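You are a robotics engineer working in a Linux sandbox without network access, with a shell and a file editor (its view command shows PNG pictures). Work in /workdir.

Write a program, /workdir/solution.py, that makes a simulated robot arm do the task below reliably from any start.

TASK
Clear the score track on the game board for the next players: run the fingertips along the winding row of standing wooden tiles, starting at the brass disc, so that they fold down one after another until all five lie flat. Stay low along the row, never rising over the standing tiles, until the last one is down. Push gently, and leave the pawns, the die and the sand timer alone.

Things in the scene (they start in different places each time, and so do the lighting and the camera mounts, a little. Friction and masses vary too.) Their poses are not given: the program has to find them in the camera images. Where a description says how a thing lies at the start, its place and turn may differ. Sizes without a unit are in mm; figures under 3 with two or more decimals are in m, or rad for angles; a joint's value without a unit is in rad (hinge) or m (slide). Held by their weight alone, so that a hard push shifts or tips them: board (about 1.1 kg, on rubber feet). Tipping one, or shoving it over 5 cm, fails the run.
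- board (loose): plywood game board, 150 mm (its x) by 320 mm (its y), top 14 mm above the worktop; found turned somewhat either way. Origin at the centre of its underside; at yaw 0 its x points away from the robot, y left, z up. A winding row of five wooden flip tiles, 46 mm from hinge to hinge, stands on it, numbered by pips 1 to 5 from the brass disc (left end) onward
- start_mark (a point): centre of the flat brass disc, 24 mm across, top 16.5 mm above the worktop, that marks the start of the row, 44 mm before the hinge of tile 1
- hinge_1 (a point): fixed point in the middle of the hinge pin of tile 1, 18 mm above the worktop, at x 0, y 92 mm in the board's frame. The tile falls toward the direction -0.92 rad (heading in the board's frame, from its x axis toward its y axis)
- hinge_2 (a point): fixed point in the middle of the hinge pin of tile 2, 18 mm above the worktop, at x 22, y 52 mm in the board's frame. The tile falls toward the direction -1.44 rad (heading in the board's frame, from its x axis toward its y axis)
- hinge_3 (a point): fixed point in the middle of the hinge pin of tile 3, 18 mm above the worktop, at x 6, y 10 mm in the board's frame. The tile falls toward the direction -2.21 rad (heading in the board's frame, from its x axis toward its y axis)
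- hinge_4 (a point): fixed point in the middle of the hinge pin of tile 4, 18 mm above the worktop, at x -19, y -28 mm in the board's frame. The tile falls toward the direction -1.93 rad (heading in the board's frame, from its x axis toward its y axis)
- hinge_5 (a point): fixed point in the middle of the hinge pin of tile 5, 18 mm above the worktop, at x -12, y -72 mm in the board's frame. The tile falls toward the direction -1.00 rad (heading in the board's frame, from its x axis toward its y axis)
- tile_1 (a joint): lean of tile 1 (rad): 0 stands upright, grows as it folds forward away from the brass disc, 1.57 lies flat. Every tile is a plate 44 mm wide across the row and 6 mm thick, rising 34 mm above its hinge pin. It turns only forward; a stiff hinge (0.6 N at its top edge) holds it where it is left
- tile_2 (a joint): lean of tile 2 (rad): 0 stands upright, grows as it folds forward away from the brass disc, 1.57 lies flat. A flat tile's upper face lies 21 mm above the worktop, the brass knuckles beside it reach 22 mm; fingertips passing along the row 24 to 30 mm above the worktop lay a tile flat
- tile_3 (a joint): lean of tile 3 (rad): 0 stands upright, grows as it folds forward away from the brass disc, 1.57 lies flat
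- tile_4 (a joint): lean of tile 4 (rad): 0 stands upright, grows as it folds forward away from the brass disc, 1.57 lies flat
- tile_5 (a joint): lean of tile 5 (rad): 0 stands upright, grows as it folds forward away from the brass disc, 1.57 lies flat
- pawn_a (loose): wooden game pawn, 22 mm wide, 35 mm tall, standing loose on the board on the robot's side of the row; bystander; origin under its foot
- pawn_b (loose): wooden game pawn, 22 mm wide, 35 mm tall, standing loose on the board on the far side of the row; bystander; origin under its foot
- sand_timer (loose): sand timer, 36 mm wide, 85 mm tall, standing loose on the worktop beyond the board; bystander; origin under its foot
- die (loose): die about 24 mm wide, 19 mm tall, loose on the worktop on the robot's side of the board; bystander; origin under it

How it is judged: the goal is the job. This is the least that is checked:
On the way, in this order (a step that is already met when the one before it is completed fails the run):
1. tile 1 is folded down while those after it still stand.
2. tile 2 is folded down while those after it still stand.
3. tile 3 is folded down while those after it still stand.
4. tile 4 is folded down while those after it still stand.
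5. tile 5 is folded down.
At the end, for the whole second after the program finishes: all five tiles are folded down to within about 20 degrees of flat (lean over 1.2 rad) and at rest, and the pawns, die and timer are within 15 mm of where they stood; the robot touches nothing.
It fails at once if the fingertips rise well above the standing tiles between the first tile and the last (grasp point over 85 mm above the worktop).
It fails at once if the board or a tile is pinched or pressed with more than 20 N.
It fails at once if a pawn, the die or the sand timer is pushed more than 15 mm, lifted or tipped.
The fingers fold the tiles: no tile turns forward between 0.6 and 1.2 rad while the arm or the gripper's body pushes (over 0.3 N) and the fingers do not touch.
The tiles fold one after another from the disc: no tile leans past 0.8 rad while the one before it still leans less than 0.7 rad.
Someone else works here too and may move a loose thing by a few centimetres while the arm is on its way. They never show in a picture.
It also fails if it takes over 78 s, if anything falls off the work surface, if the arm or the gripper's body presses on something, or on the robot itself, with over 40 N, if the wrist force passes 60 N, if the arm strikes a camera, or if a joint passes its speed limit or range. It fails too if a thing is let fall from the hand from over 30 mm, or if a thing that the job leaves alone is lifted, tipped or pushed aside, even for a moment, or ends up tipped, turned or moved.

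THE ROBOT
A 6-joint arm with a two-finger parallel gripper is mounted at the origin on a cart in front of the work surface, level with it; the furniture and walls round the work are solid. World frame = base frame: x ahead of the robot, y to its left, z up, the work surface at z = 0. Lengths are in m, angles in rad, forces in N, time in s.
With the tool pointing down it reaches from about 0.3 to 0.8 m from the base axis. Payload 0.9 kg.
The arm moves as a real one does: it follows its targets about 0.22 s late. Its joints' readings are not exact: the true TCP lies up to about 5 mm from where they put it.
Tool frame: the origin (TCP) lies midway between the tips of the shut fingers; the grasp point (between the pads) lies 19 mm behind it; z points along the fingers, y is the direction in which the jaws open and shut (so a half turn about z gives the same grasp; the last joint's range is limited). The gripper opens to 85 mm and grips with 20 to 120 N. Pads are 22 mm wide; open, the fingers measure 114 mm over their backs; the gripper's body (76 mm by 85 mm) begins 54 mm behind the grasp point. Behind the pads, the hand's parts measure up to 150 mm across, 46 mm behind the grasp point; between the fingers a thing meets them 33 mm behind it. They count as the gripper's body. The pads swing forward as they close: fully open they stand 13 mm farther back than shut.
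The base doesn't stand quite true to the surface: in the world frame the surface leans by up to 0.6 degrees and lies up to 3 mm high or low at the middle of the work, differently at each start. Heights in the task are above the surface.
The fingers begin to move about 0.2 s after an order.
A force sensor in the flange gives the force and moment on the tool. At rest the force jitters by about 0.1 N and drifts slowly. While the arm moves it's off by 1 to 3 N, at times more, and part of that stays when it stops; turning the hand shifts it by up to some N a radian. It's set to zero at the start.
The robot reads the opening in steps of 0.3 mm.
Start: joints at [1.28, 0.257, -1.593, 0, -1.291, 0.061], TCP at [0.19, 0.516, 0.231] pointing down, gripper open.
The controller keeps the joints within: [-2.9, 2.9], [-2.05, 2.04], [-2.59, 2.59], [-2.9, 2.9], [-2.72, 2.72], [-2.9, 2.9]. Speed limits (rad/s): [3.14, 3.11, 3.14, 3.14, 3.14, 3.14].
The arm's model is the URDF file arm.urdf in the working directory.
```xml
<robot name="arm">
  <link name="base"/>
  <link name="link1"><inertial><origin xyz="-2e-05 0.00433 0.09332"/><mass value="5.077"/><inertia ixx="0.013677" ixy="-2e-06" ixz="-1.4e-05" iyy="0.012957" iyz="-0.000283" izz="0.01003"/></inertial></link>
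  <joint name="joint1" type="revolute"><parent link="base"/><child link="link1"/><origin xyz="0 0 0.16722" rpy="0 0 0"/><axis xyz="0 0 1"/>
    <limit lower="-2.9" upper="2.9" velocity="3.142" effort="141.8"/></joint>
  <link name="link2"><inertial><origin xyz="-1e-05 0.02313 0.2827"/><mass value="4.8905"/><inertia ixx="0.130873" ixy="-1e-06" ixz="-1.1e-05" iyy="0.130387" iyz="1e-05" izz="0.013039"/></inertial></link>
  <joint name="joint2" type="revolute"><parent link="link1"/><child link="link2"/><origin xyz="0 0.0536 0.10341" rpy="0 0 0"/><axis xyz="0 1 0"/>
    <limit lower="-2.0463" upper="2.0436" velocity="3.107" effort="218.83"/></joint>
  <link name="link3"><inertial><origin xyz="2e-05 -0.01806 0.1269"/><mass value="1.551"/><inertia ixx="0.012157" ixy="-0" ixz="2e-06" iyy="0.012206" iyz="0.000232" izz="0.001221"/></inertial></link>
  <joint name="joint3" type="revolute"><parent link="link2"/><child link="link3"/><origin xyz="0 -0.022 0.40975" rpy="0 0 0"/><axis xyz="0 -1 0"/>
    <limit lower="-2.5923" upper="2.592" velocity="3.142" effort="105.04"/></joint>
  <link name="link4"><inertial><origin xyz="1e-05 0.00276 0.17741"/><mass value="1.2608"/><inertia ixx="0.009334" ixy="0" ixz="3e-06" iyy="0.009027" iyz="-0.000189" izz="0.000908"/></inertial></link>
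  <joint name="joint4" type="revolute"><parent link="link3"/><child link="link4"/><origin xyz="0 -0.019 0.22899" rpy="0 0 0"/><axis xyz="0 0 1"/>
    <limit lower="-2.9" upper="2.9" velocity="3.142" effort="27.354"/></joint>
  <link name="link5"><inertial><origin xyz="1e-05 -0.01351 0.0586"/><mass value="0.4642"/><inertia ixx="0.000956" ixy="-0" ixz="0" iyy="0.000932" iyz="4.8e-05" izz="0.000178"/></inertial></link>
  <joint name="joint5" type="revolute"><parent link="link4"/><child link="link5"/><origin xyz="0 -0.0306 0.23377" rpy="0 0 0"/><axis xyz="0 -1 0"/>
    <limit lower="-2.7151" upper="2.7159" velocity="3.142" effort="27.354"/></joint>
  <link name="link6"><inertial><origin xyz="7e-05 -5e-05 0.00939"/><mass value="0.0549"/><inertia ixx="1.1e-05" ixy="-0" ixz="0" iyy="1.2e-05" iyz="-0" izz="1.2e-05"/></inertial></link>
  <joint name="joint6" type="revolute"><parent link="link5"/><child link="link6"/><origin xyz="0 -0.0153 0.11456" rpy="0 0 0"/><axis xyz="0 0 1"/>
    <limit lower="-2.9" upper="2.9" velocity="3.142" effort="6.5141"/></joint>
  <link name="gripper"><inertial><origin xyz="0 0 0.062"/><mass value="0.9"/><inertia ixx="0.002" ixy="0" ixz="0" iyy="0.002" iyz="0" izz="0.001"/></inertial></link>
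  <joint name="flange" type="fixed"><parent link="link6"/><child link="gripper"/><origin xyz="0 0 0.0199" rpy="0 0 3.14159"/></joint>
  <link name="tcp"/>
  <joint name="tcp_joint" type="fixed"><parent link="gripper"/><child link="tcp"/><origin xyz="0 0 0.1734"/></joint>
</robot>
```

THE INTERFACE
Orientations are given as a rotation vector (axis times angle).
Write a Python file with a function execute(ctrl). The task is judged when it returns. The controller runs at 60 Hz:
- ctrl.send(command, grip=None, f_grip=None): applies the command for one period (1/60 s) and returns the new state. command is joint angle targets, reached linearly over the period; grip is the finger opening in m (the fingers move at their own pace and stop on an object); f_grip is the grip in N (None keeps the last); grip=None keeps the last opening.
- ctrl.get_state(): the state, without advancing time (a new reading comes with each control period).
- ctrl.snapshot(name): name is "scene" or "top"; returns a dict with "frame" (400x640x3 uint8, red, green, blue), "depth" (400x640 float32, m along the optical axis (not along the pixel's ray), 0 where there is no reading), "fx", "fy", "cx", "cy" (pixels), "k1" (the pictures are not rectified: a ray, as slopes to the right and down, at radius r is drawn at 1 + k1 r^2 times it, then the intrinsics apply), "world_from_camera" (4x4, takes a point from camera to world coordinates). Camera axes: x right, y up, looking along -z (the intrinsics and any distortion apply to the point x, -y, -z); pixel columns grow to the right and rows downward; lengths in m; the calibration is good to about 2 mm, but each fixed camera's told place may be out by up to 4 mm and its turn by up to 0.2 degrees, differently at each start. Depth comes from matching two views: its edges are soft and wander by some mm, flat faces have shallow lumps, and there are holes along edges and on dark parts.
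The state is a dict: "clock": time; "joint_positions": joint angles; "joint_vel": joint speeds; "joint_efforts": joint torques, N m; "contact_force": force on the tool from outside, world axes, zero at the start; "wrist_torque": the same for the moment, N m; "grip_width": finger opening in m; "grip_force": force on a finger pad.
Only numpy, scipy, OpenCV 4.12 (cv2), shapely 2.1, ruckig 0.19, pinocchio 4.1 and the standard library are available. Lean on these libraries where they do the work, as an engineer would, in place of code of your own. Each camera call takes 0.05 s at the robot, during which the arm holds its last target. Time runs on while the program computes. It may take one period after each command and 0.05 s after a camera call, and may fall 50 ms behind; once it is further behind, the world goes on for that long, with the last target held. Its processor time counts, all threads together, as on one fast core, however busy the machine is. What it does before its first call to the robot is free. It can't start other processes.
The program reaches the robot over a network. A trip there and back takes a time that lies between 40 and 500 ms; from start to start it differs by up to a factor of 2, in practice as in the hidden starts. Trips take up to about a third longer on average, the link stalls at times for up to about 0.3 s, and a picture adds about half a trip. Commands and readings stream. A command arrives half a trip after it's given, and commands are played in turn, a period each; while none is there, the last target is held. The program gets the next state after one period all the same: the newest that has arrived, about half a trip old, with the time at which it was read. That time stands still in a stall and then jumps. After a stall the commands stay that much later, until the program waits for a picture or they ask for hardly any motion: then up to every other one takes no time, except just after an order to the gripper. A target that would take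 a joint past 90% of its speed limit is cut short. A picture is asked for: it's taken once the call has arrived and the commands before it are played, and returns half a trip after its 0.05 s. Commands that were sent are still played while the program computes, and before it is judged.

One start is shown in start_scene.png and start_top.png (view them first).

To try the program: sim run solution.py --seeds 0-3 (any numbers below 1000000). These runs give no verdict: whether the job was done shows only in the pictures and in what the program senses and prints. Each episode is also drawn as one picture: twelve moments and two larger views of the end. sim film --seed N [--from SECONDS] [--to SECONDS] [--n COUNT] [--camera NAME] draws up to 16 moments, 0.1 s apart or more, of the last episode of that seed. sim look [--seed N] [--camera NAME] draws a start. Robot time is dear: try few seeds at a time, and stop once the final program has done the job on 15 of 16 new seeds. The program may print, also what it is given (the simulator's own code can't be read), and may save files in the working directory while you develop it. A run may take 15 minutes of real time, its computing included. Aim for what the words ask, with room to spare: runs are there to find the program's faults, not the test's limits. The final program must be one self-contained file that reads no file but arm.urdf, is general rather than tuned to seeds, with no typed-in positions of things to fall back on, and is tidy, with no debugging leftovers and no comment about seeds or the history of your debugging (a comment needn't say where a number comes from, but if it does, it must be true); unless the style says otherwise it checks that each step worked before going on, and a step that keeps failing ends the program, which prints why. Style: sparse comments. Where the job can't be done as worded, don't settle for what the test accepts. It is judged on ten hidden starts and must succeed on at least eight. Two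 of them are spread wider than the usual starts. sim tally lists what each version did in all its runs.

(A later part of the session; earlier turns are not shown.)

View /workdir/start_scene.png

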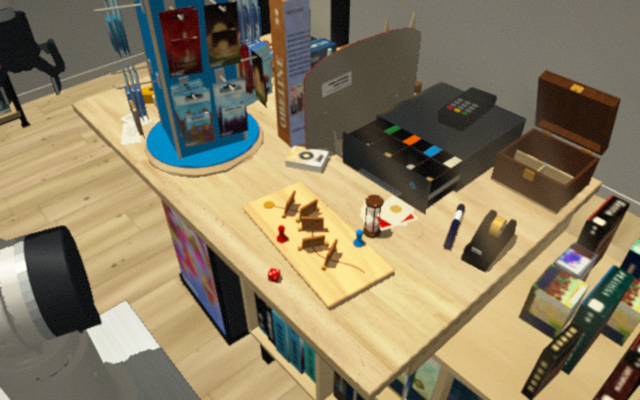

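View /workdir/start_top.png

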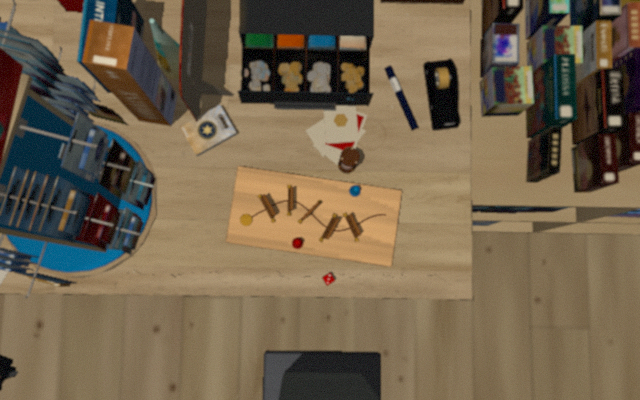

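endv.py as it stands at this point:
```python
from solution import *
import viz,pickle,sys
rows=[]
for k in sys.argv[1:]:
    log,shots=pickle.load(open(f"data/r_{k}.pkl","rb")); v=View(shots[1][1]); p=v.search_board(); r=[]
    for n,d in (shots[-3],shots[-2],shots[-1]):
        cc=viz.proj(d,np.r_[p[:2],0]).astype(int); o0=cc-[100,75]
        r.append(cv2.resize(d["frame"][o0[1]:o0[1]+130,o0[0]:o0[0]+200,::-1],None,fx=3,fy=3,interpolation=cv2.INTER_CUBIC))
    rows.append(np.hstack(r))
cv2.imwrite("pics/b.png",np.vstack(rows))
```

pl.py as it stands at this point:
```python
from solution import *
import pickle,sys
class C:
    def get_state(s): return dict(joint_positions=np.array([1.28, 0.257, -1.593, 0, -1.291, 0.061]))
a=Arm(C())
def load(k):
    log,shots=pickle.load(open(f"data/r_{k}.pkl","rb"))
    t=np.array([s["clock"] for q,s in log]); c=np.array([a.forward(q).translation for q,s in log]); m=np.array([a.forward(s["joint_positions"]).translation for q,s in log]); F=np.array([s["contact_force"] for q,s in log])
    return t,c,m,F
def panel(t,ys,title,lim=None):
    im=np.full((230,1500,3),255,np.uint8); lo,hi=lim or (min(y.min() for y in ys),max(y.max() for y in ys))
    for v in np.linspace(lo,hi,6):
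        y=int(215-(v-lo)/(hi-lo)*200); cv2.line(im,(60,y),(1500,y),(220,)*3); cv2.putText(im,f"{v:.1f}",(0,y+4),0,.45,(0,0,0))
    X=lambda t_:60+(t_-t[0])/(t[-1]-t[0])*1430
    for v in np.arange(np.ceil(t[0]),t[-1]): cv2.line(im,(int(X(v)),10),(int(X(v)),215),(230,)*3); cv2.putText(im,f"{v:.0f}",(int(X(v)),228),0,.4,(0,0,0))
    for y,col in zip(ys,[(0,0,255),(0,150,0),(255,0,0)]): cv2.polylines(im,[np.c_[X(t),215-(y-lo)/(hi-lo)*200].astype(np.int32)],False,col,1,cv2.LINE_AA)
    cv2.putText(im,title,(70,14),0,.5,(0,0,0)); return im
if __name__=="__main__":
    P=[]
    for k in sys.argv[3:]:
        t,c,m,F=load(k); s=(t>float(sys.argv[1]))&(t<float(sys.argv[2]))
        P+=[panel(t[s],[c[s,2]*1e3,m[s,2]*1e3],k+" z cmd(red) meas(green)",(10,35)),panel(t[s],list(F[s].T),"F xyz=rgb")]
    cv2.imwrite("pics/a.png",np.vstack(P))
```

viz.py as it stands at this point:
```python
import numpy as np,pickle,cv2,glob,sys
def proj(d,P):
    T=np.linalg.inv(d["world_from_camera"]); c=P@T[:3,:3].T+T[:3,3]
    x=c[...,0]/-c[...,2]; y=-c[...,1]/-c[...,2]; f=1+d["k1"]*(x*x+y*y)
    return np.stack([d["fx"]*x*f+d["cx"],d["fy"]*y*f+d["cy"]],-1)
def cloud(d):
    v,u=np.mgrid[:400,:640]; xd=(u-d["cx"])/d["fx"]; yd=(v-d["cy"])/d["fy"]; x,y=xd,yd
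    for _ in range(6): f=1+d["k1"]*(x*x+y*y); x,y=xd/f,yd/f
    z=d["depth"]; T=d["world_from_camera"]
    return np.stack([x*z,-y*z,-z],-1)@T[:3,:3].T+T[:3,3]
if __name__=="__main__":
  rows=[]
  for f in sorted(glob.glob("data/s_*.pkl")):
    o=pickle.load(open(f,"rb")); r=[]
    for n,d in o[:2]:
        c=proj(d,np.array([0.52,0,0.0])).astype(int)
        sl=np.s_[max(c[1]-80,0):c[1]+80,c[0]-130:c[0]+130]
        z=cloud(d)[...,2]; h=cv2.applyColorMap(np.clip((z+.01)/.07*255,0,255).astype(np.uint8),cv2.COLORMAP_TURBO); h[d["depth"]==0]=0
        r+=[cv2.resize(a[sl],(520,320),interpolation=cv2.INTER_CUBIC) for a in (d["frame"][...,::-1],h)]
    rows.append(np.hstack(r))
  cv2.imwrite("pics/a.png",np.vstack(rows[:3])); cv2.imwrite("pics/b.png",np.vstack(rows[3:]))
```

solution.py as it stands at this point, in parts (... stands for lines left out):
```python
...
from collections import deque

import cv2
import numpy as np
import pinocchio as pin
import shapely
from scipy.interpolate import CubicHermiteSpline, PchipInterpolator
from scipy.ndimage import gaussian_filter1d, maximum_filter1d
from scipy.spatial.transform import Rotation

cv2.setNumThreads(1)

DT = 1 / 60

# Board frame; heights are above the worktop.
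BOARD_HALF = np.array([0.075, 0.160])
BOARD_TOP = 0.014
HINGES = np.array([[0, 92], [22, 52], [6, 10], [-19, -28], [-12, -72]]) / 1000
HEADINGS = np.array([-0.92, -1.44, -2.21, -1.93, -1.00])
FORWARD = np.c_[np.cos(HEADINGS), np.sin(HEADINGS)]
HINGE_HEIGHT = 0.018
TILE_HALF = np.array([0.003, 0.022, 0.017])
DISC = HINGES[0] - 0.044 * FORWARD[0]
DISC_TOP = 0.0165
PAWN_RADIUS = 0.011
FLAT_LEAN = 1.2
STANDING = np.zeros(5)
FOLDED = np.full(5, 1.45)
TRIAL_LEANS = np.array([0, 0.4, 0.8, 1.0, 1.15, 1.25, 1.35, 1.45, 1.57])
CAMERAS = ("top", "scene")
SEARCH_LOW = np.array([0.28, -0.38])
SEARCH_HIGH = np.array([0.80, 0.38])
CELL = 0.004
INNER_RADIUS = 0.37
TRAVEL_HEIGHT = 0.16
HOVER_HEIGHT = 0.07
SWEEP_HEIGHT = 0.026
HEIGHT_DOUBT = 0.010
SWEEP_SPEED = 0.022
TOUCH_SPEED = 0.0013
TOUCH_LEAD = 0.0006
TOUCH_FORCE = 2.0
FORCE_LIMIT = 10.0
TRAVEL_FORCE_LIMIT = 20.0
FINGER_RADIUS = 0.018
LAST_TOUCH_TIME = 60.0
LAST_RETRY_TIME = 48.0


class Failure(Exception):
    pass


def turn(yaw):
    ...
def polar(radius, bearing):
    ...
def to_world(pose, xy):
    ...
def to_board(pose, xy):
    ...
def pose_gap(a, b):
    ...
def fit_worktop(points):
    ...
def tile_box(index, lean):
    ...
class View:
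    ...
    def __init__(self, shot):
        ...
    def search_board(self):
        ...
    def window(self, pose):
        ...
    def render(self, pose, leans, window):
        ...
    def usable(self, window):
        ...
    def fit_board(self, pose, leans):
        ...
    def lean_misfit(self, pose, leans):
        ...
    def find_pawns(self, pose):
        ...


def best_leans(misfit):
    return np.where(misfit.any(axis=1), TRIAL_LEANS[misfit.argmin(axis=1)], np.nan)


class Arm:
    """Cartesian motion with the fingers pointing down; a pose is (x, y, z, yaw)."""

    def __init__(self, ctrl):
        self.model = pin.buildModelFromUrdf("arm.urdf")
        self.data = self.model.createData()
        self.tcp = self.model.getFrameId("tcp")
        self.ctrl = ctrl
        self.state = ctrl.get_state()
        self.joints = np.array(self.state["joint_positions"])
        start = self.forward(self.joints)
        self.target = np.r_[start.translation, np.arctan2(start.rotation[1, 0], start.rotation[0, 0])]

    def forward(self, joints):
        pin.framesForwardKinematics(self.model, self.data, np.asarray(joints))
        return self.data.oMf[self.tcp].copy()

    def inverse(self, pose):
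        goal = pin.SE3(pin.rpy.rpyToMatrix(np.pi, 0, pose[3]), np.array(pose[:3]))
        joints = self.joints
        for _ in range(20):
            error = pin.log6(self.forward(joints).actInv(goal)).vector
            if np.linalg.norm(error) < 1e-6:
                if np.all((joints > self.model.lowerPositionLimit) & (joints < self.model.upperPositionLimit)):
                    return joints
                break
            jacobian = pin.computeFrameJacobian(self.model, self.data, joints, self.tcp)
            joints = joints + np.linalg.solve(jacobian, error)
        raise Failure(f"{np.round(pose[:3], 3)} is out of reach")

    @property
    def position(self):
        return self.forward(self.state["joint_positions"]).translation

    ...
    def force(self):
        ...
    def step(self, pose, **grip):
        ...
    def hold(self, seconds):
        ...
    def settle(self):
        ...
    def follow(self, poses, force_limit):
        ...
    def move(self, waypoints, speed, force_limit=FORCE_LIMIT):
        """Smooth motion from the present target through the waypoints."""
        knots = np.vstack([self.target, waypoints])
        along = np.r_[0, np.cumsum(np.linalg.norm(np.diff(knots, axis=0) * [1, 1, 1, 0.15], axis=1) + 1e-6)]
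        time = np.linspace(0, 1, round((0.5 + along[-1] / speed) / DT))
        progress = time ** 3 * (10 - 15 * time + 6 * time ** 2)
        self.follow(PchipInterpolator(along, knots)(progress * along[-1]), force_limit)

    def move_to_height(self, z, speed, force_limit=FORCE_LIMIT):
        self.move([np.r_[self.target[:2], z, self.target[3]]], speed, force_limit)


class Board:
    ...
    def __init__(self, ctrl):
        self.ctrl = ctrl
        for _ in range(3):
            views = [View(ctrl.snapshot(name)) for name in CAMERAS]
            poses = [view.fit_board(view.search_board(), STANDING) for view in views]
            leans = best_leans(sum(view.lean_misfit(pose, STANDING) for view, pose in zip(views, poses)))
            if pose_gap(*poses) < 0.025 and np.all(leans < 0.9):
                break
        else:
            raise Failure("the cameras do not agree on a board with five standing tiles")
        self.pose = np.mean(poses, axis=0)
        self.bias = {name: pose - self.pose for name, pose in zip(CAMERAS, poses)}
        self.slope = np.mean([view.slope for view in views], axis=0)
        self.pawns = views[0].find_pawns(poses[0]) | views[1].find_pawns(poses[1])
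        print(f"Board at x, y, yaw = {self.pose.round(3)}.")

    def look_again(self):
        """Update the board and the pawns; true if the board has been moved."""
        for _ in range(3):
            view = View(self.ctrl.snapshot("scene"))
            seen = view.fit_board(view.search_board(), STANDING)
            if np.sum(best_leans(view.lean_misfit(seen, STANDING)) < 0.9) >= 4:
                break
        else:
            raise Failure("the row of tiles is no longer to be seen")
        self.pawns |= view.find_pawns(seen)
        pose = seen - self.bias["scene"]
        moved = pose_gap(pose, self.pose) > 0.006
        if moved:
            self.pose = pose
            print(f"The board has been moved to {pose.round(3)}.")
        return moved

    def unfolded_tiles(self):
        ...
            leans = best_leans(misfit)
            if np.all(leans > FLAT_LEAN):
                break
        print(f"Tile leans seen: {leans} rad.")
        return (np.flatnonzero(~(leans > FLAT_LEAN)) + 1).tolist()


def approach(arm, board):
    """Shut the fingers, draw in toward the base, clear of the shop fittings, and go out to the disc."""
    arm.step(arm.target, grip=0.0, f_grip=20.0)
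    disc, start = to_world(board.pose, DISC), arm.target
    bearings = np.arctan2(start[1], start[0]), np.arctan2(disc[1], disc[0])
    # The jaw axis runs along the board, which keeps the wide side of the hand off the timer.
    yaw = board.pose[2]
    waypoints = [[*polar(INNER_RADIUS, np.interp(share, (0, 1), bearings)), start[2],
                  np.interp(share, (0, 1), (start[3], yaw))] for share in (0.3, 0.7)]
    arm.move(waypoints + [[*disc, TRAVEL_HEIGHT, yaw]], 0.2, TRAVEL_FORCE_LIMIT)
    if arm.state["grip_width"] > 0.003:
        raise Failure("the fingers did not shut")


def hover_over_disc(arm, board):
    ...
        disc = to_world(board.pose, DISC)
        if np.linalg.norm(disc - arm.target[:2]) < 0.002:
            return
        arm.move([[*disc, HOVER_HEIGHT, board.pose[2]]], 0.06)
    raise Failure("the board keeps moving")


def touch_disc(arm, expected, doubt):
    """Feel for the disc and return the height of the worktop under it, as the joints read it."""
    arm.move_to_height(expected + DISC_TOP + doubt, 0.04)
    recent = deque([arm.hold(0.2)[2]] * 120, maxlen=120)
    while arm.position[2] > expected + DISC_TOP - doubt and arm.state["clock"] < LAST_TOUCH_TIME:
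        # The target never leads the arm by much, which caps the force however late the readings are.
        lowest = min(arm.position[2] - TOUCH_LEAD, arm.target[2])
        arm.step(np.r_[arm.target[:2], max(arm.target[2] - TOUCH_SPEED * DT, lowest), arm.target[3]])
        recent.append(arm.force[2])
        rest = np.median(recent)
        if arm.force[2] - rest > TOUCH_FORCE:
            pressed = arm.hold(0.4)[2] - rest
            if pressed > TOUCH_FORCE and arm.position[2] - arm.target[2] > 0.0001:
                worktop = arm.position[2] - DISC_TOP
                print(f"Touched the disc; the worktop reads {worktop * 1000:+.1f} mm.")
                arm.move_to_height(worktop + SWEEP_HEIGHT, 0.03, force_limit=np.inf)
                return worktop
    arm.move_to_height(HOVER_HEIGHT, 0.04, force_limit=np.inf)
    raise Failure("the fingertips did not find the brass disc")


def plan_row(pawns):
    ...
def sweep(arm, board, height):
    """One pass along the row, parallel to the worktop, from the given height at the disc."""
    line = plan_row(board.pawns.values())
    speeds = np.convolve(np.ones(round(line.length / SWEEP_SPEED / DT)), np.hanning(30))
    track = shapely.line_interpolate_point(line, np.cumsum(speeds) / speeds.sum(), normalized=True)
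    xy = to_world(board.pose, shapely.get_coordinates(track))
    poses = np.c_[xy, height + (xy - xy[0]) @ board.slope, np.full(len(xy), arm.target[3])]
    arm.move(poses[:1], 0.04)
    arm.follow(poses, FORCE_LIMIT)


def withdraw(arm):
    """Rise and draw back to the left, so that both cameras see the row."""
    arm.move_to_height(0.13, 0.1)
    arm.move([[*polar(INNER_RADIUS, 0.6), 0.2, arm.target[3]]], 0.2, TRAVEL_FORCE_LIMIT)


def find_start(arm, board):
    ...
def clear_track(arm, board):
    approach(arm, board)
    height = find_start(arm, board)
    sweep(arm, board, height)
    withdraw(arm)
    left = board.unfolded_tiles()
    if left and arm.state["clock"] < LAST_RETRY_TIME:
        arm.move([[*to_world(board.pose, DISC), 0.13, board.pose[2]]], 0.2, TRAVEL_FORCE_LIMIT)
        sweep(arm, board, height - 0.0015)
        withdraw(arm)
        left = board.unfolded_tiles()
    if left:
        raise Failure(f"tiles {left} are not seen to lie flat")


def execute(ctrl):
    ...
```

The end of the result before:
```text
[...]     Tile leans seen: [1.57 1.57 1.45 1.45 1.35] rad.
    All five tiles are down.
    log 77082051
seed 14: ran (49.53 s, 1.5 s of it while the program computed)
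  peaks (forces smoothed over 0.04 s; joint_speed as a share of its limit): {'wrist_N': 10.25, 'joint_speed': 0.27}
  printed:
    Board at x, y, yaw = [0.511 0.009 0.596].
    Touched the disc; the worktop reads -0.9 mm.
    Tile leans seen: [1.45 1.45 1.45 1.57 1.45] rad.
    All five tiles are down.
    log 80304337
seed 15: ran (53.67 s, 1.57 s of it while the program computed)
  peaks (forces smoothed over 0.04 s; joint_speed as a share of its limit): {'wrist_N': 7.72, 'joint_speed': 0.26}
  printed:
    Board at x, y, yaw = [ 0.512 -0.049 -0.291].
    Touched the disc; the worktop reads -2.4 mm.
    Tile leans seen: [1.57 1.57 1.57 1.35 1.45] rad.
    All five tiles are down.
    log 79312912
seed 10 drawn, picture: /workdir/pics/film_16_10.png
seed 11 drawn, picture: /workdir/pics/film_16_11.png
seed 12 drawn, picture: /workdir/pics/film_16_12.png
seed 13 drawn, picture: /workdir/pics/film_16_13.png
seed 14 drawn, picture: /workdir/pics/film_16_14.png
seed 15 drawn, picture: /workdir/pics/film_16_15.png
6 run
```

```bash
cd /workdir; python3 endv.py 77082051 80304337 76673944; python3 pl.py 3 50 77082051 80304337; sim film --seed 13 --from 5 --to 14 --n 6 --camera top
```

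View /workdir/pics/film_16_13.png

View /workdir/pics/b.png

View /workdir/pics/a.png

```text
picture: /workdir/pics/part_0_13.png
```

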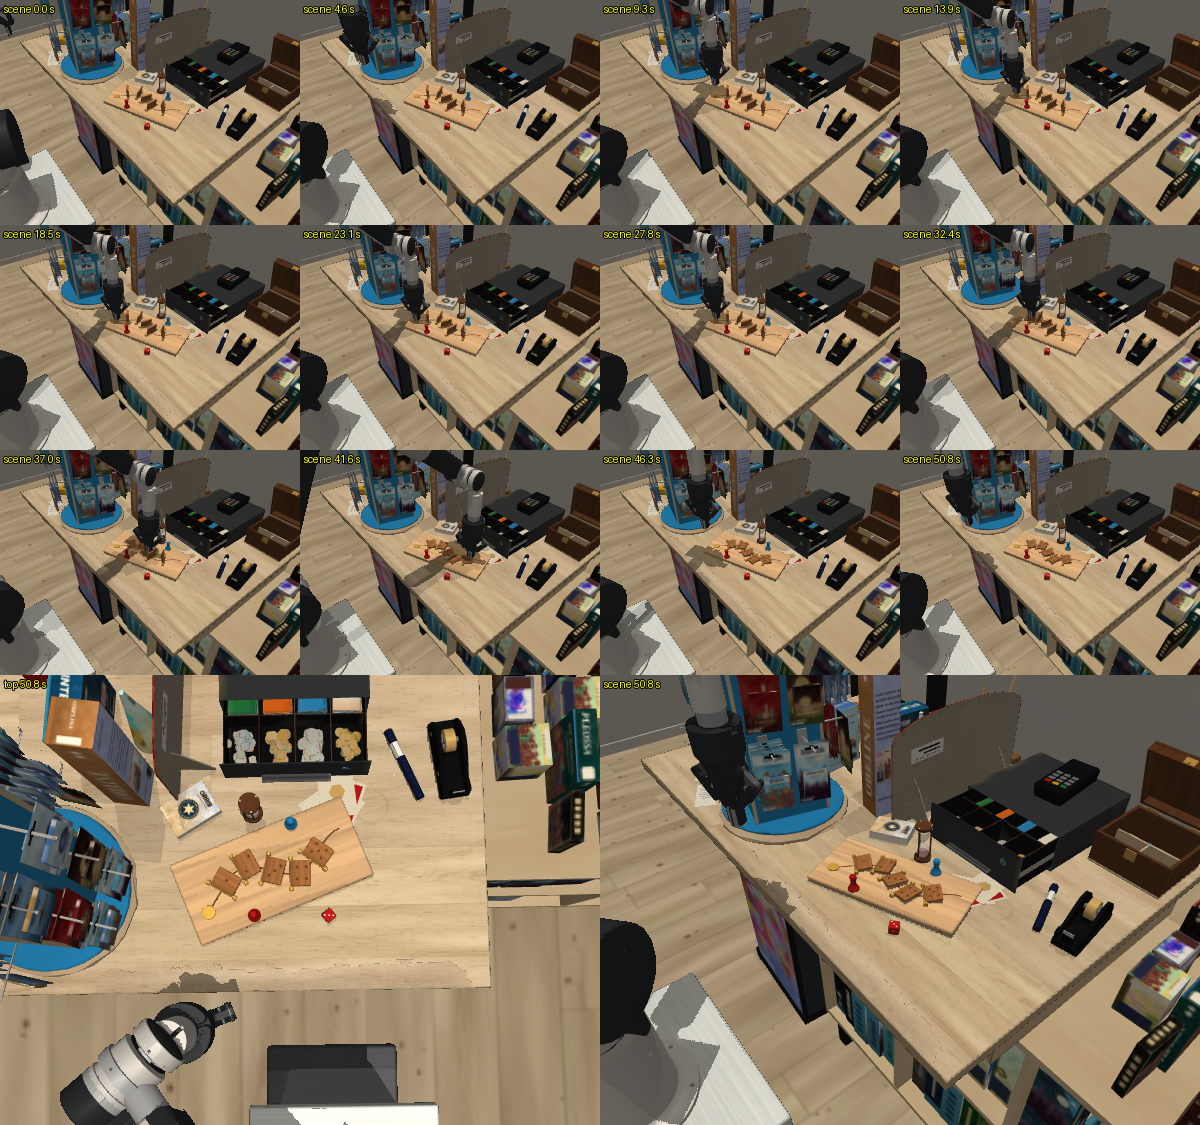

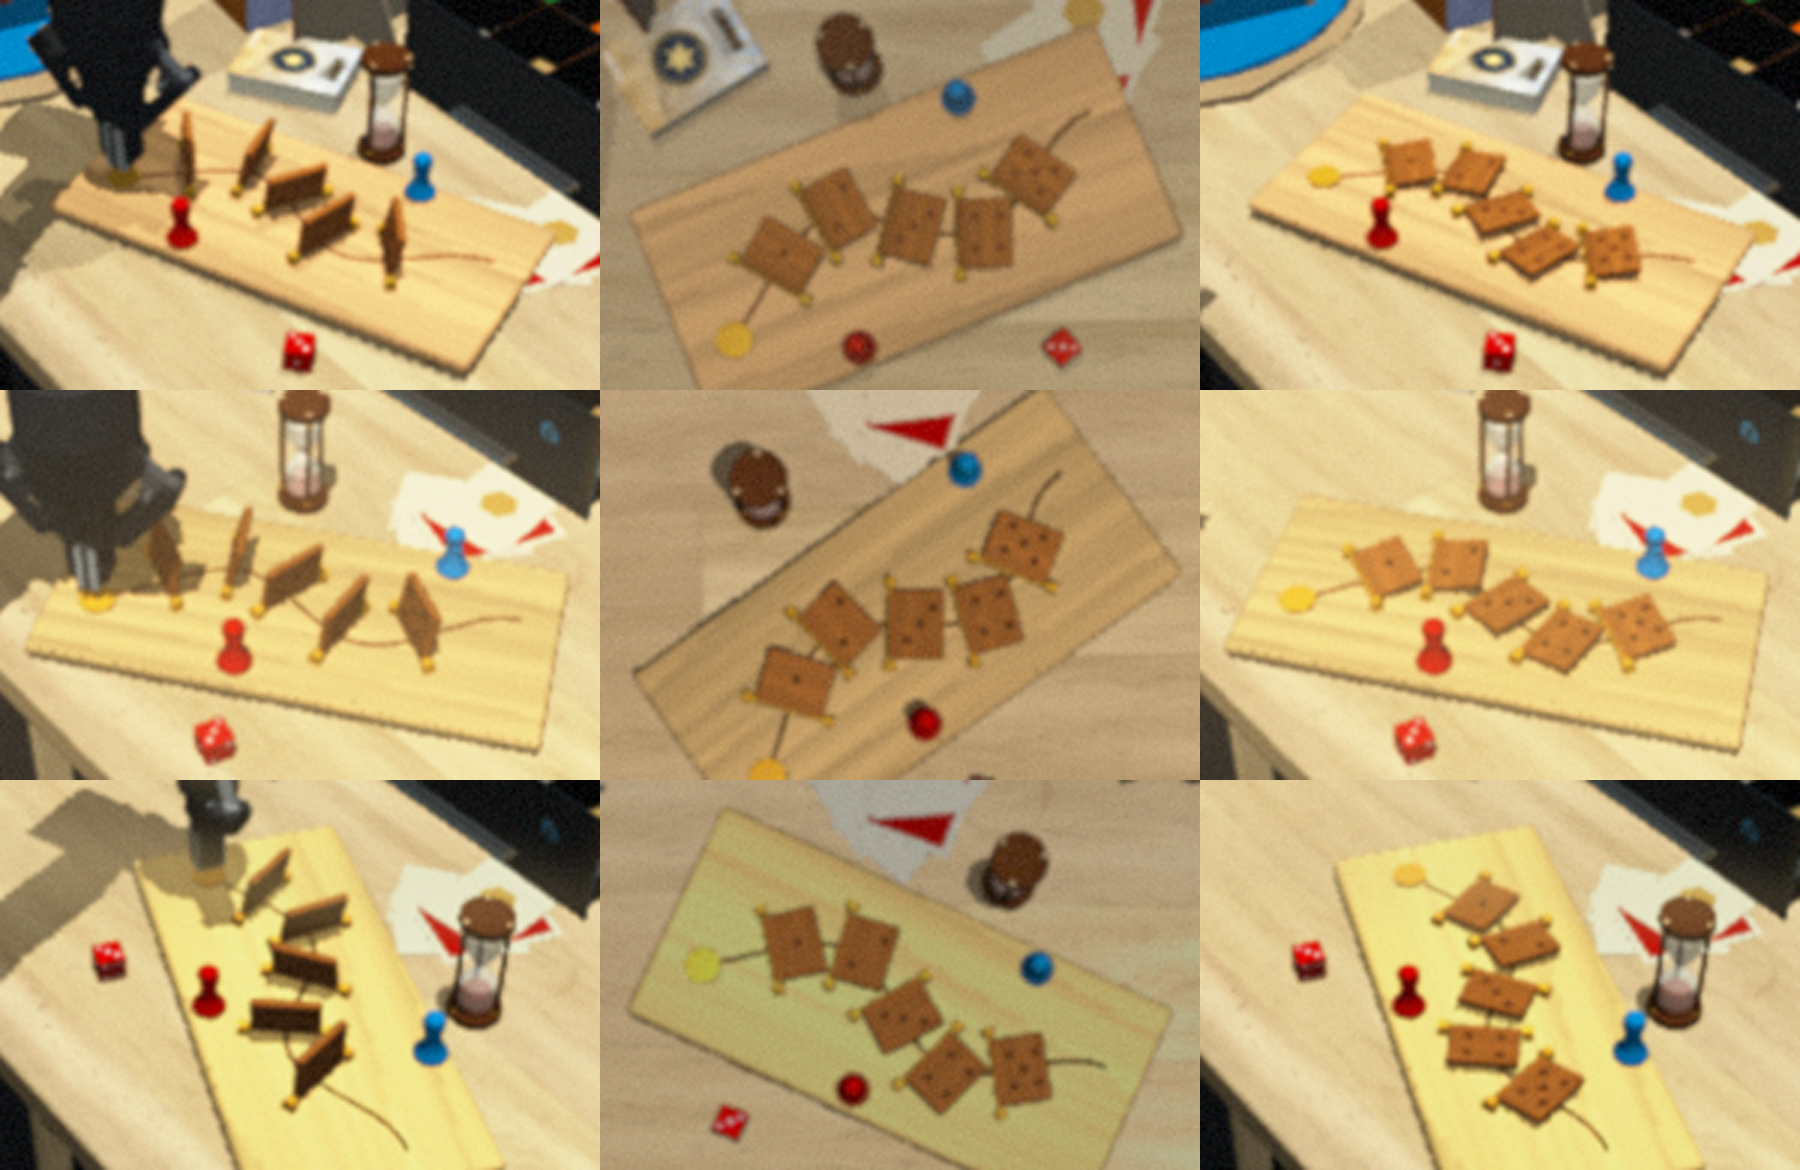

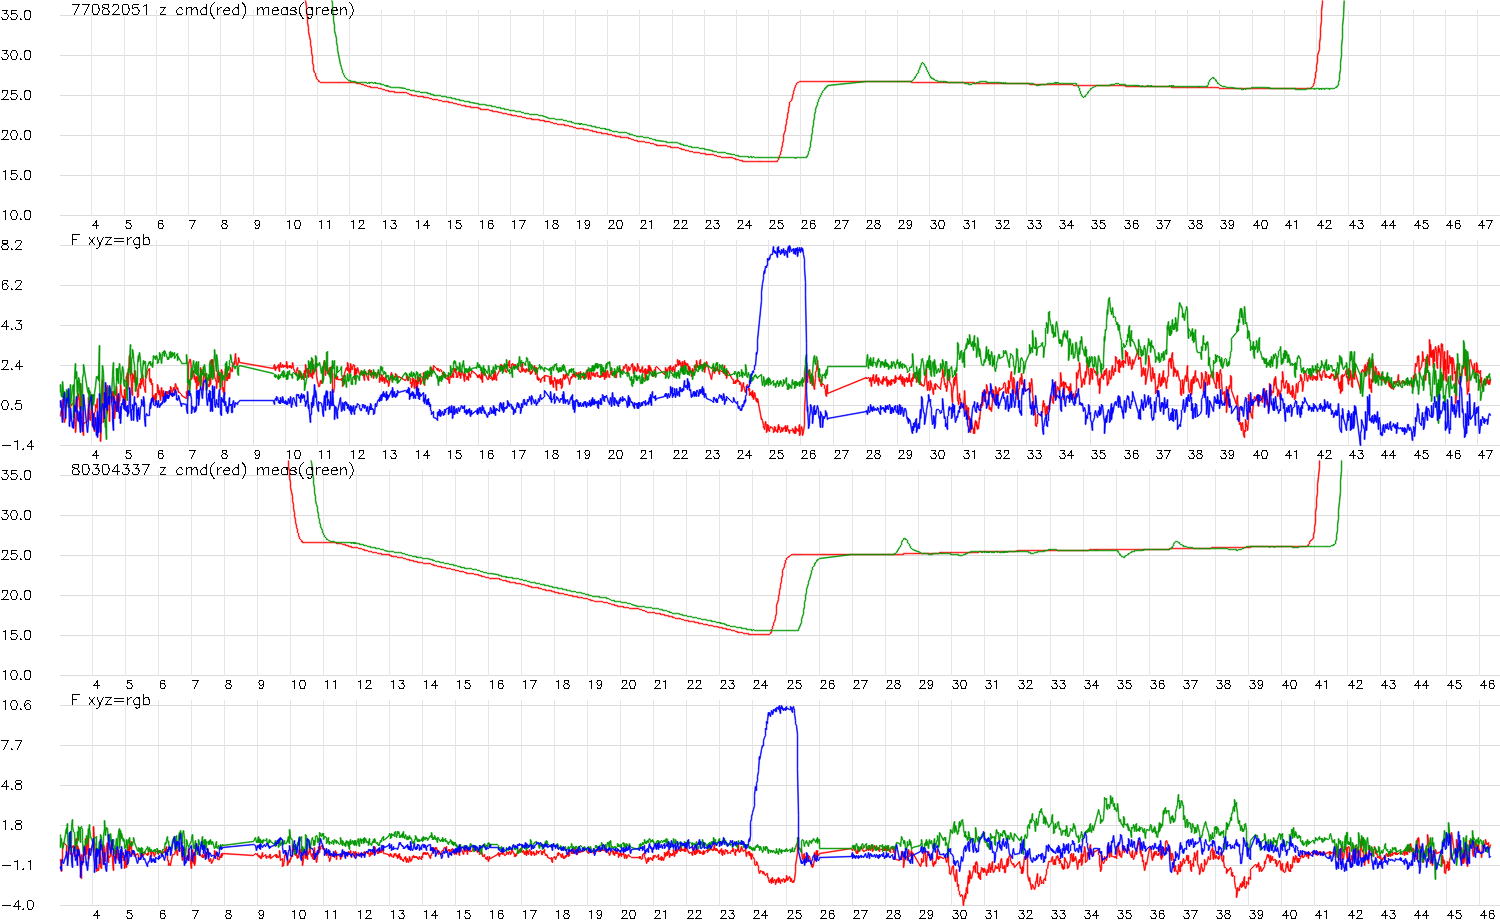

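View /workdir/pics/part_0_13.png

```bash
cd /workdir; cat > cl.py <<'E'
from pl import *
import viz
np.set_printoptions(precision=3,suppress=True,linewidth=200)
log,shots=pickle.load(open("data/r_77082051.pkl","rb"))
# wrist extent from the last top picture
q=log[-1][1]["joint_positions"]; pin.framesForwardKinematics(a.model,a.data,q); W=a.data.oMi[5].copy()
d=shots[-2][1]; P=viz.cloud(d)[d["depth"]>0]; L=(P-W.translation)@W.rotation
k=(np.hypot(L[:,0],L[:,2])<.06)&(abs(L[:,1])<.2); print("wrist y extent",np.percentile(L[k,1],[.5,2,98,99.5]),k.sum())
for y in np.arange(-.1,.14,.02):
    kk=k&(abs(L[:,1]-y)<.01)
    if kk.sum()>10: print(round(y,2),np.percentile(np.hypot(L[kk,0],L[kk,2]),[50,90]))
S=np.vstack([viz.cloud(d)[d["depth"]>0] for n,d in shots[:2]]); S=S[(S[:,0]>.33)&(S[:,0]<.75)&(S[:,1]>.2)&(S[:,1]<.6)&(S[:,2]>.06)]
for z in np.arange(.1,.75,.05):
    k=(abs(S[:,2]-z)<.025)&(S[:,0]<.62)
    if k.sum()>10: s=S[k]; i=np.argsort(s[:,1])[5]; print("z",round(z,2),s[i])
from scipy.spatial import cKDTree
T=cKDTree(S)
for qq,st in log[:700:30]:
    pin.framesForwardKinematics(a.model,a.data,qq); W=a.data.oMi[5]
    ax=np.array([W.act(np.array([0,y,0])) for y in np.linspace(-.04,.09,6)])
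    print(round(st["clock"],1),a.forward(qq).translation,ax[-1],T.query(ax,k=5)[0][:,-1].min().round(3))
E
python3 cl.py
```

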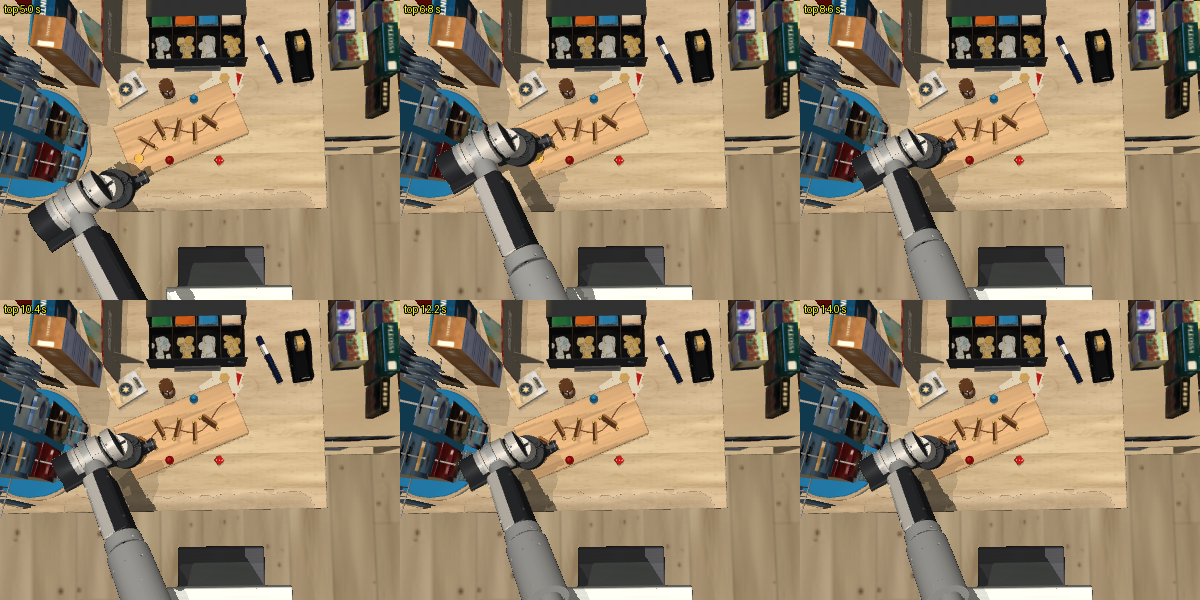

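```text
wrist y extent [-0.03  -0.027  0.085  0.092] 5391
-0.04 [0.053 0.059]
-0.02 [0.027 0.047]
0.0 [0.025 0.028]
0.02 [0.031 0.047]
0.04 [0.033 0.045]
0.06 [0.03  0.032]
0.08 [0.03  0.031]
0.1 [0.026 0.031]
z 0.1 [0.537 0.337 0.115]
z 0.15 [0.544 0.333 0.139]
z 0.2 [0.53  0.334 0.211]
z 0.25 [0.548 0.336 0.269]
z 0.3 [0.536 0.331 0.304]
z 0.35 [0.536 0.33  0.325]
z 0.4 [0.536 0.34  0.412]
z 0.45 [0.548 0.33  0.468]
z 0.5 [0.55  0.328 0.488]
z 0.55 [0.557 0.338 0.528]
z 0.6 [0.605 0.387 0.6  ]
1.9 [0.189 0.516 0.231] [0.089 0.546 0.539] 0.239
2.4 [0.189 0.499 0.231] [0.089 0.53  0.539] 0.234
2.9 [0.193 0.413 0.231] [0.094 0.45  0.539] 0.217
3.4 [0.211 0.291 0.231] [0.121 0.345 0.539] 0.218
3.9 [0.33  0.226 0.226] [0.264 0.308 0.533] 0.168
4.4 [0.435 0.222 0.184] [0.381 0.313 0.491] 0.072
4.9 [0.479 0.222 0.161] [0.429 0.315 0.469] 0.043
5.4 [0.481 0.222 0.16 ] [0.431 0.315 0.468] 0.042
5.9 [0.481 0.222 0.16 ] [0.431 0.315 0.468] 0.042
6.4 [0.481 0.222 0.154] [0.431 0.315 0.461] 0.043
6.9 [0.481 0.222 0.111] [0.431 0.315 0.419] 0.049
7.4 [0.481 0.222 0.073] [0.431 0.315 0.381] 0.056
7.9 [0.481 0.222 0.07 ] [0.431 0.315 0.378] 0.055
8.4 [0.481 0.222 0.07 ] [0.431 0.315 0.378] 0.055
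10.0 [0.481 0.222 0.067] [0.431 0.315 0.375] 0.054
10.5 [0.481 0.222 0.046] [0.431 0.315 0.354] 0.045
10.9 [0.481 0.222 0.028] [0.431 0.315 0.335] 0.041
11.4 [0.481 0.222 0.027] [0.431 0.315 0.334] 0.041
11.9 [0.481 0.222 0.027] [0.431 0.315 0.334] 0.041
12.5 [0.481 0.222 0.026] [0.431 0.315 0.334] 0.041
12.9 [0.481 0.222 0.026] [0.431 0.315 0.334] 0.041
13.5 [0.481 0.222 0.025] [0.431 0.315 0.333] 0.041
13.9 [0.481 0.222 0.025] [0.431 0.315 0.333] 0.041
14.4 [0.481 0.222 0.025] [0.431 0.315 0.333] 0.041
```

```bash
cd /workdir; for s in $(seq 20 67); do sim look --seed $s --camera top; done > looks.txt; head -3 looks.txt; python3 - <<'E'
import cv2,numpy as np,re
fs=re.findall(r"/\S+png",open("looks.txt").read()); ims=[]
for i,f in enumerate(fs):
    im=cv2.imread(f); im=cv2.resize(im,(640,400))[100:320,100:500]; im=cv2.resize(im,(300,165),interpolation=cv2.INTER_AREA); cv2.putText(im,str(20+i),(260,160),0,.6,(0,255,255),2); ims.append(im)
cv2.imwrite("pics/a.png",np.vstack([np.hstack(ims[i:i+6]) for i in range(0,48,6)]))
E
```

View /workdir/pics/a.png

```text
picture: /workdir/pics/look_1.png
picture: /workdir/pics/look_2.png
picture: /workdir/pics/look_3.png
```

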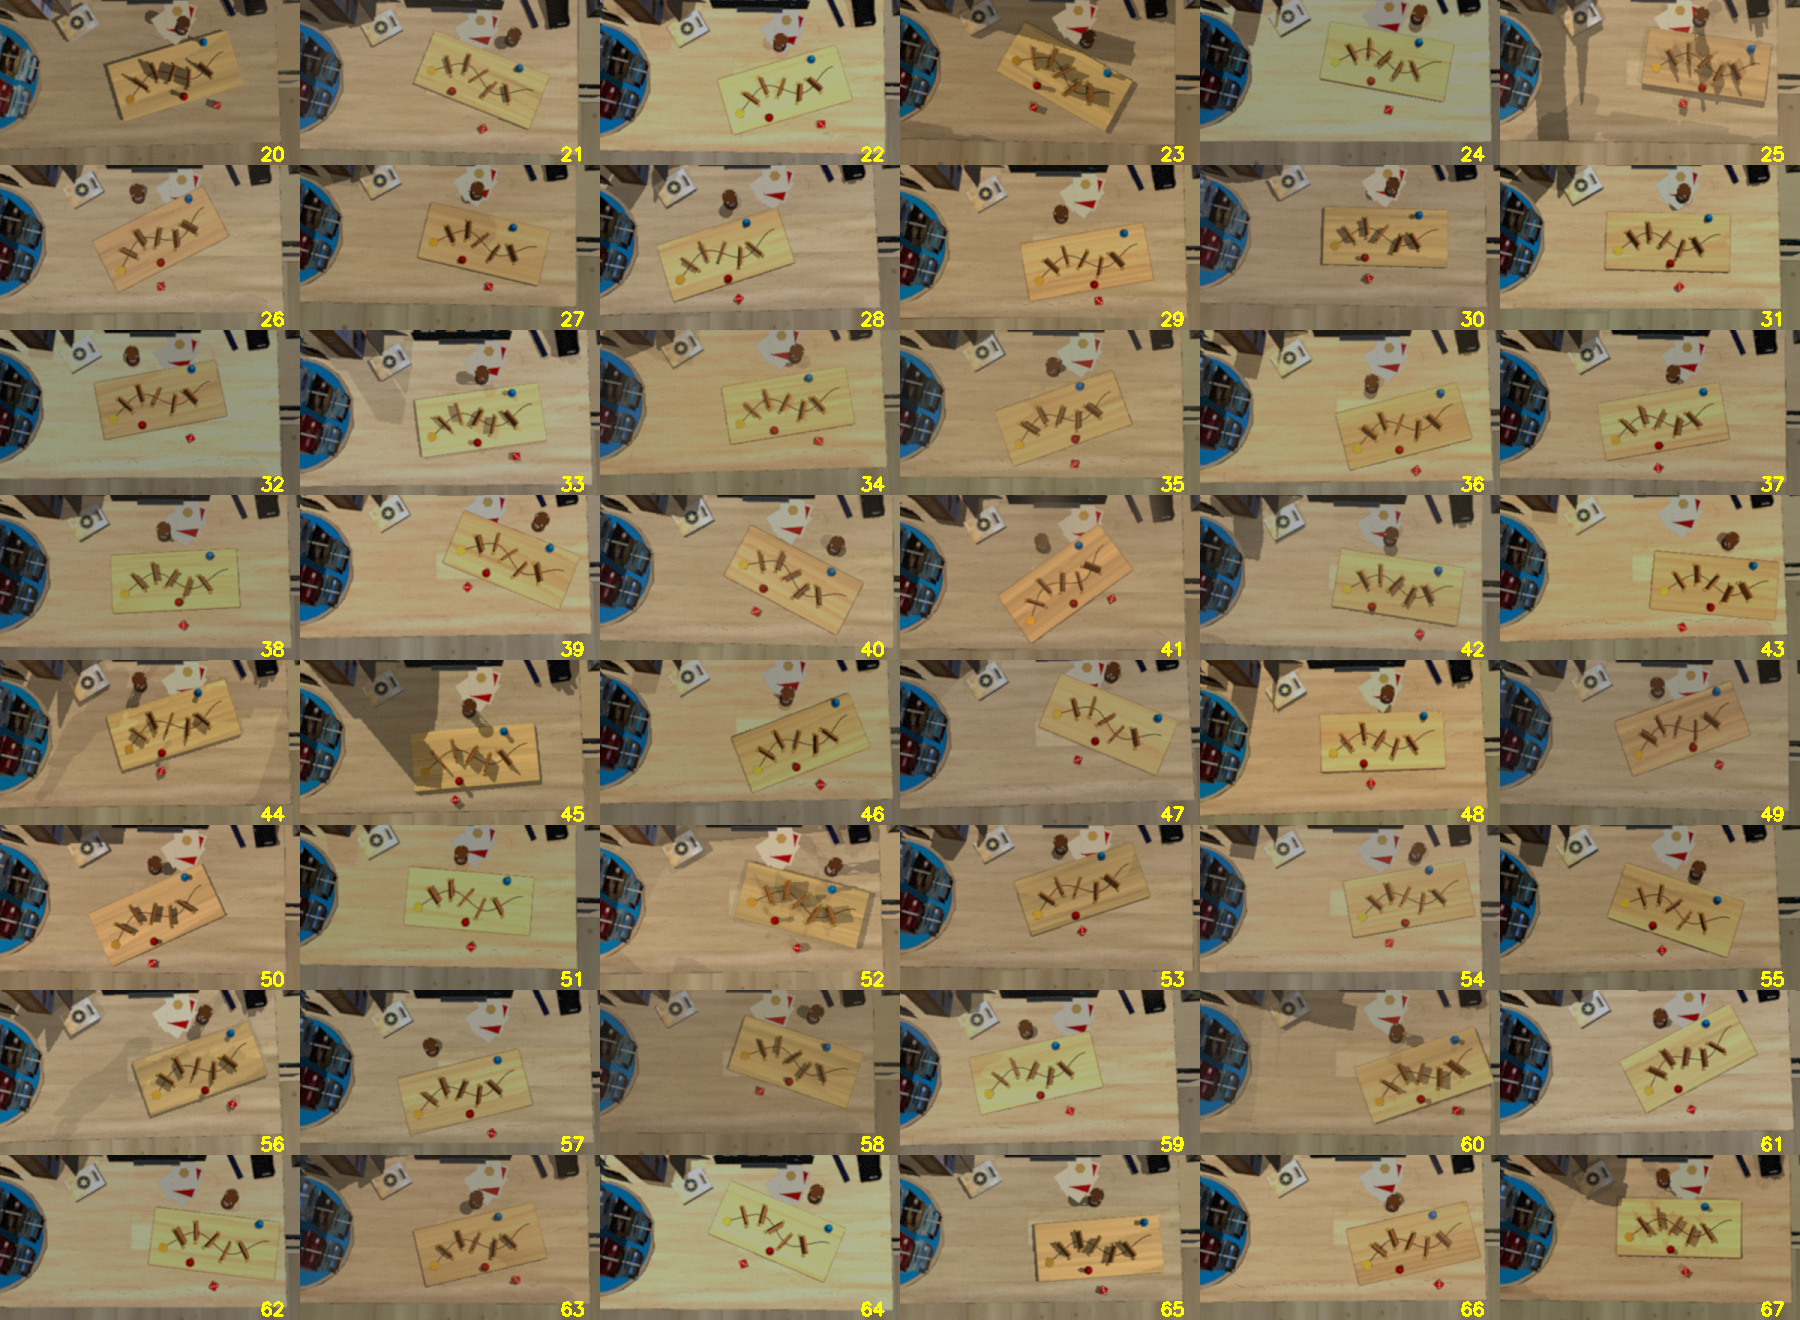

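```bash
cd /workdir; python3 - <<'E'
s=open('solution.py').read()
def R(a,b,n=1):
    global s
    assert s.count(a)>=1,a
    s=s.replace(a,b)
R('''"""Cartesian motion with the fingers pointing down; a pose is (x, y, z, yaw)."""''','''"""Cartesian motion with the fingers pointing down; a pose is (x, y, z, yaw, tilt)."""''')
R("start.rotation[0, 0])]","start.rotation[0, 0]), 0]")
R("rpyToMatrix(np.pi, 0, pose[3])","rpyToMatrix(np.pi + pose[4], 0, pose[3])")
R("[1, 1, 1, 0.15]","[1, 1, 1, 0.15, 0.3]")
R("z, self.target[3]]]","z, self.target[3:]]]")
R("lowest), arm.target[3]]","lowest), arm.target[3:]]")
R("np.full(len(xy), arm.target[3])]","np.tile(arm.target[3:], (len(xy), 1))]")
R("0.2, arm.target[3]]]","0.2, arm.target[3], 0]]")
R('''    @property
    def position''','''    def wrist_axis(self, pose):
        """Points along the housing of joint 5, which juts out to the left of the hand."""
        self.forward(self.inverse(pose))
        wrist = self.data.oMi[self.model.getJointId("joint5")]
        return [wrist.act(np.array([0, y, 0])) for y in np.linspace(-0.03, 0.09, 5)]

    @property
    def position''')
R('''        print(f"Board at''','''        points = np.vstack([view.points[view.valid] for view in views])
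        self.fittings = KDTree(points[(points[:, 0] > 0.33) & (points[:, 2] > 0.2)])
        print(f"Board at''')
R("from scipy.spatial.transform","from scipy.spatial import KDTree\nfrom scipy.spatial.transform")
R("< 0.9) >= 4","< 0.9) >= 3")
R("FINGER_RADIUS = 0.018\n","FINGER_RADIUS = 0.018\nWRIST_RADIUS = 0.032\n")
a=s.index("def approach"); b=s.index("def touch_disc")
s=s[:a]+'''def pose_over_disc(arm, board, z):
    """The jaw axis runs along the board, which keeps the wide side of the hand off the timer.

    The hand tilts toward the row as far as it takes to keep the wrist off tall things beside the disc.
    """
    disc, yaw = to_world(board.pose, DISC), board.pose[2]
    for tilt in np.linspace(0, 0.3, 7):
        wrist = [arm.wrist_axis([*disc, height, yaw, tilt]) for height in np.linspace(DISC_TOP, TRAVEL_HEIGHT, 5)]
        clearance = board.fittings.query(np.vstack(wrist), k=[10])[0].min() - WRIST_RADIUS
        if clearance > 0.045:
            break
    if clearance < 0.005:
        raise Failure("there is no room for the wrist over the disc")
    return np.r_[disc, z, yaw, tilt]


def approach(arm, board):
    """Shut the fingers, draw in toward the base, clear of the shop fittings, and go out to the disc."""
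    start, goal = arm.target, pose_over_disc(arm, board, TRAVEL_HEIGHT)
    arm.step(start, grip=0.0, f_grip=20.0)
    bearings = np.arctan2(start[1], start[0]), np.arctan2(goal[1], goal[0])
    waypoints = [np.r_[polar(INNER_RADIUS, np.interp(share, (0, 1), bearings)), start[2],
                       start[3:] + share * (goal[3:] - start[3:])] for share in (0.3, 0.8)]
    arm.move(waypoints + [goal], 0.2, TRAVEL_FORCE_LIMIT)
    if arm.state["grip_width"] > 0.003:
        raise Failure("the fingers did not shut")


def hover_over_disc(arm, board):
    """Wait just above the tiles' height until a picture confirms that the disc is below."""
    arm.move_to_height(HOVER_HEIGHT, 0.08)
    for _ in range(4):
        board.look_again()
        goal = pose_over_disc(arm, board, HOVER_HEIGHT)
        if np.linalg.norm(goal[:2] - arm.target[:2]) < 0.002:
            return
        arm.move([goal], 0.06)
    raise Failure("the board keeps moving")


'''+s[b:]
R("arm.move([[*to_world(board.pose, DISC), 0.13, board.pose[2]]], 0.2, TRAVEL_FORCE_LIMIT)","arm.move([pose_over_disc(arm, board, 0.13)], 0.2, TRAVEL_FORCE_LIMIT)")
R('''the worktop reads {worktop * 1000:+.1f} mm.")''','''the worktop reads {worktop * 1000:+.1f} mm, hand tilt {arm.target[4]:.2f} rad.")''')
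R("TOUCH_LEAD = 0.0006","TOUCH_LEAD = 0.00055")
open('solution.py','w').write(s)
E
python3 - <<'E'
from pl import *
import glob
class K:
    def __init__(s,sh): s.sh=sh
    def snapshot(s,n): return s.sh[n=="scene"][1]
b=Board(K(pickle.load(open("data/r_77082051.pkl","rb"))[1]))
for p in ([.552,.113,.372],[.52,.034,.18],[.52,.11,-.3],[.52,.14,0],[.55,.14,-.4],[.48,.14,.3],[.58,.05,-.6]):
    b.pose=np.array(p)
    try: g=pose_over_disc(a,b,.1); print(p,g.round(3),a.inverse(g).round(2))
    except Failure as e: print(p,e)
for pw in ([[-.045,-.02]],[[-.055,.02],[.045,.05]],[[-.03,-.03]]):
    try: l=plan_row(np.array(pw)); print([round(l.distance(shapely.Point(p)),3) for p in pw],[round(l.distance(shapely.Point(h)),3) for h in HINGES])
    except Failure as e: print(e)
E
cat solution.py wrap_tail.py > dev.py; sim run dev.py --seeds 13,28,59
```

```text
Board at x, y, yaw = [0.552 0.113 0.372].
[0.552, 0.113, 0.372] [0.481 0.222 0.1   0.372 0.2  ] [ 0.38  0.35 -1.78  0.23 -1.03 -0.12]
[0.52, 0.034, 0.18] [0.471 0.154 0.1   0.18  0.   ] [ 0.38  0.27 -1.89 -0.   -0.98  0.2 ]
[0.52, 0.11, -0.3] [ 0.532  0.239  0.1   -0.3    0.3  ] [ 0.35  0.36 -1.78  0.32 -0.85  0.46]
[0.52, 0.14, 0] [0.493 0.267 0.1   0.    0.3  ] [ 0.4   0.35 -1.79  0.35 -0.92  0.2 ]
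[0.55, 0.14, -0.4] [ 0.575  0.267  0.1   -0.4    0.3  ] [ 0.38  0.45 -1.66  0.28 -0.84  0.61]
[0.48, 0.14, 0.3] [0.417 0.253 0.1   0.3   0.25 ] [ 0.46  0.24 -1.92  0.3  -0.96 -0.02]
[0.58, 0.05, -0.6] [ 0.63  0.17  0.1  -0.6   0.05] [ 0.3   0.58 -1.45  0.04 -1.08  0.88]
[0.041] [0.0, 0.0, 0.001, 0.013, 0.001]
[0.055, 0.037] [0.001, 0.014, 0.003, 0.0, 0.0]
[0.024] [0.0, 0.0, 0.004, 0.013, 0.009]
seed 13: ran (49.68 s, 1.51 s of it while the program computed)
  peaks (forces smoothed over 0.04 s; joint_speed as a share of its limit): {'wrist_N': 6.34, 'joint_speed': 0.34}
  printed:
    Board at x, y, yaw = [0.552 0.113 0.372].
    Touched the disc; the worktop reads +1.9 mm, hand tilt 0.20 rad.
    Tile leans seen: [1.45 1.57 1.45 1.45 1.45] rad.
    All five tiles are down.
    log 77082051
seed 28: ran (40.4 s, 1.56 s of it while the program computed)
  peaks (forces smoothed over 0.04 s; joint_speed as a share of its limit): {'wrist_N': 6.84, 'joint_speed': 0.33}
  printed:
    Board at x, y, yaw = [0.488 0.132 0.29 ].
    Touched the disc; the worktop reads +4.0 mm, hand tilt 0.25 rad.
    Tile leans seen: [1.57 1.45 1.57 1.45 1.45] rad.
    All five tiles are down.
    log 76785368
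seed 59: ran (49.8 s, 1.55 s of it while the program computed)
  peaks (forces smoothed over 0.04 s; joint_speed as a share of its limit): {'wrist_N': 7.05, 'joint_speed': 0.33}
  printed:
    Board at x, y, yaw = [0.519 0.104 0.204].
    Touched the disc; the worktop reads +1.1 mm, hand tilt 0.20 rad.
    Tile leans seen: [1.45 1.57 1.45 1.45 1.35] rad.
    All five tiles are down.
    log 77922279
seed 13 drawn, picture: /workdir/pics/film_19_13.png
seed 28 drawn, picture: /workdir/pics/film_19_28.png
seed 59 drawn, picture: /workdir/pics/film_19_59.png
3 run
```

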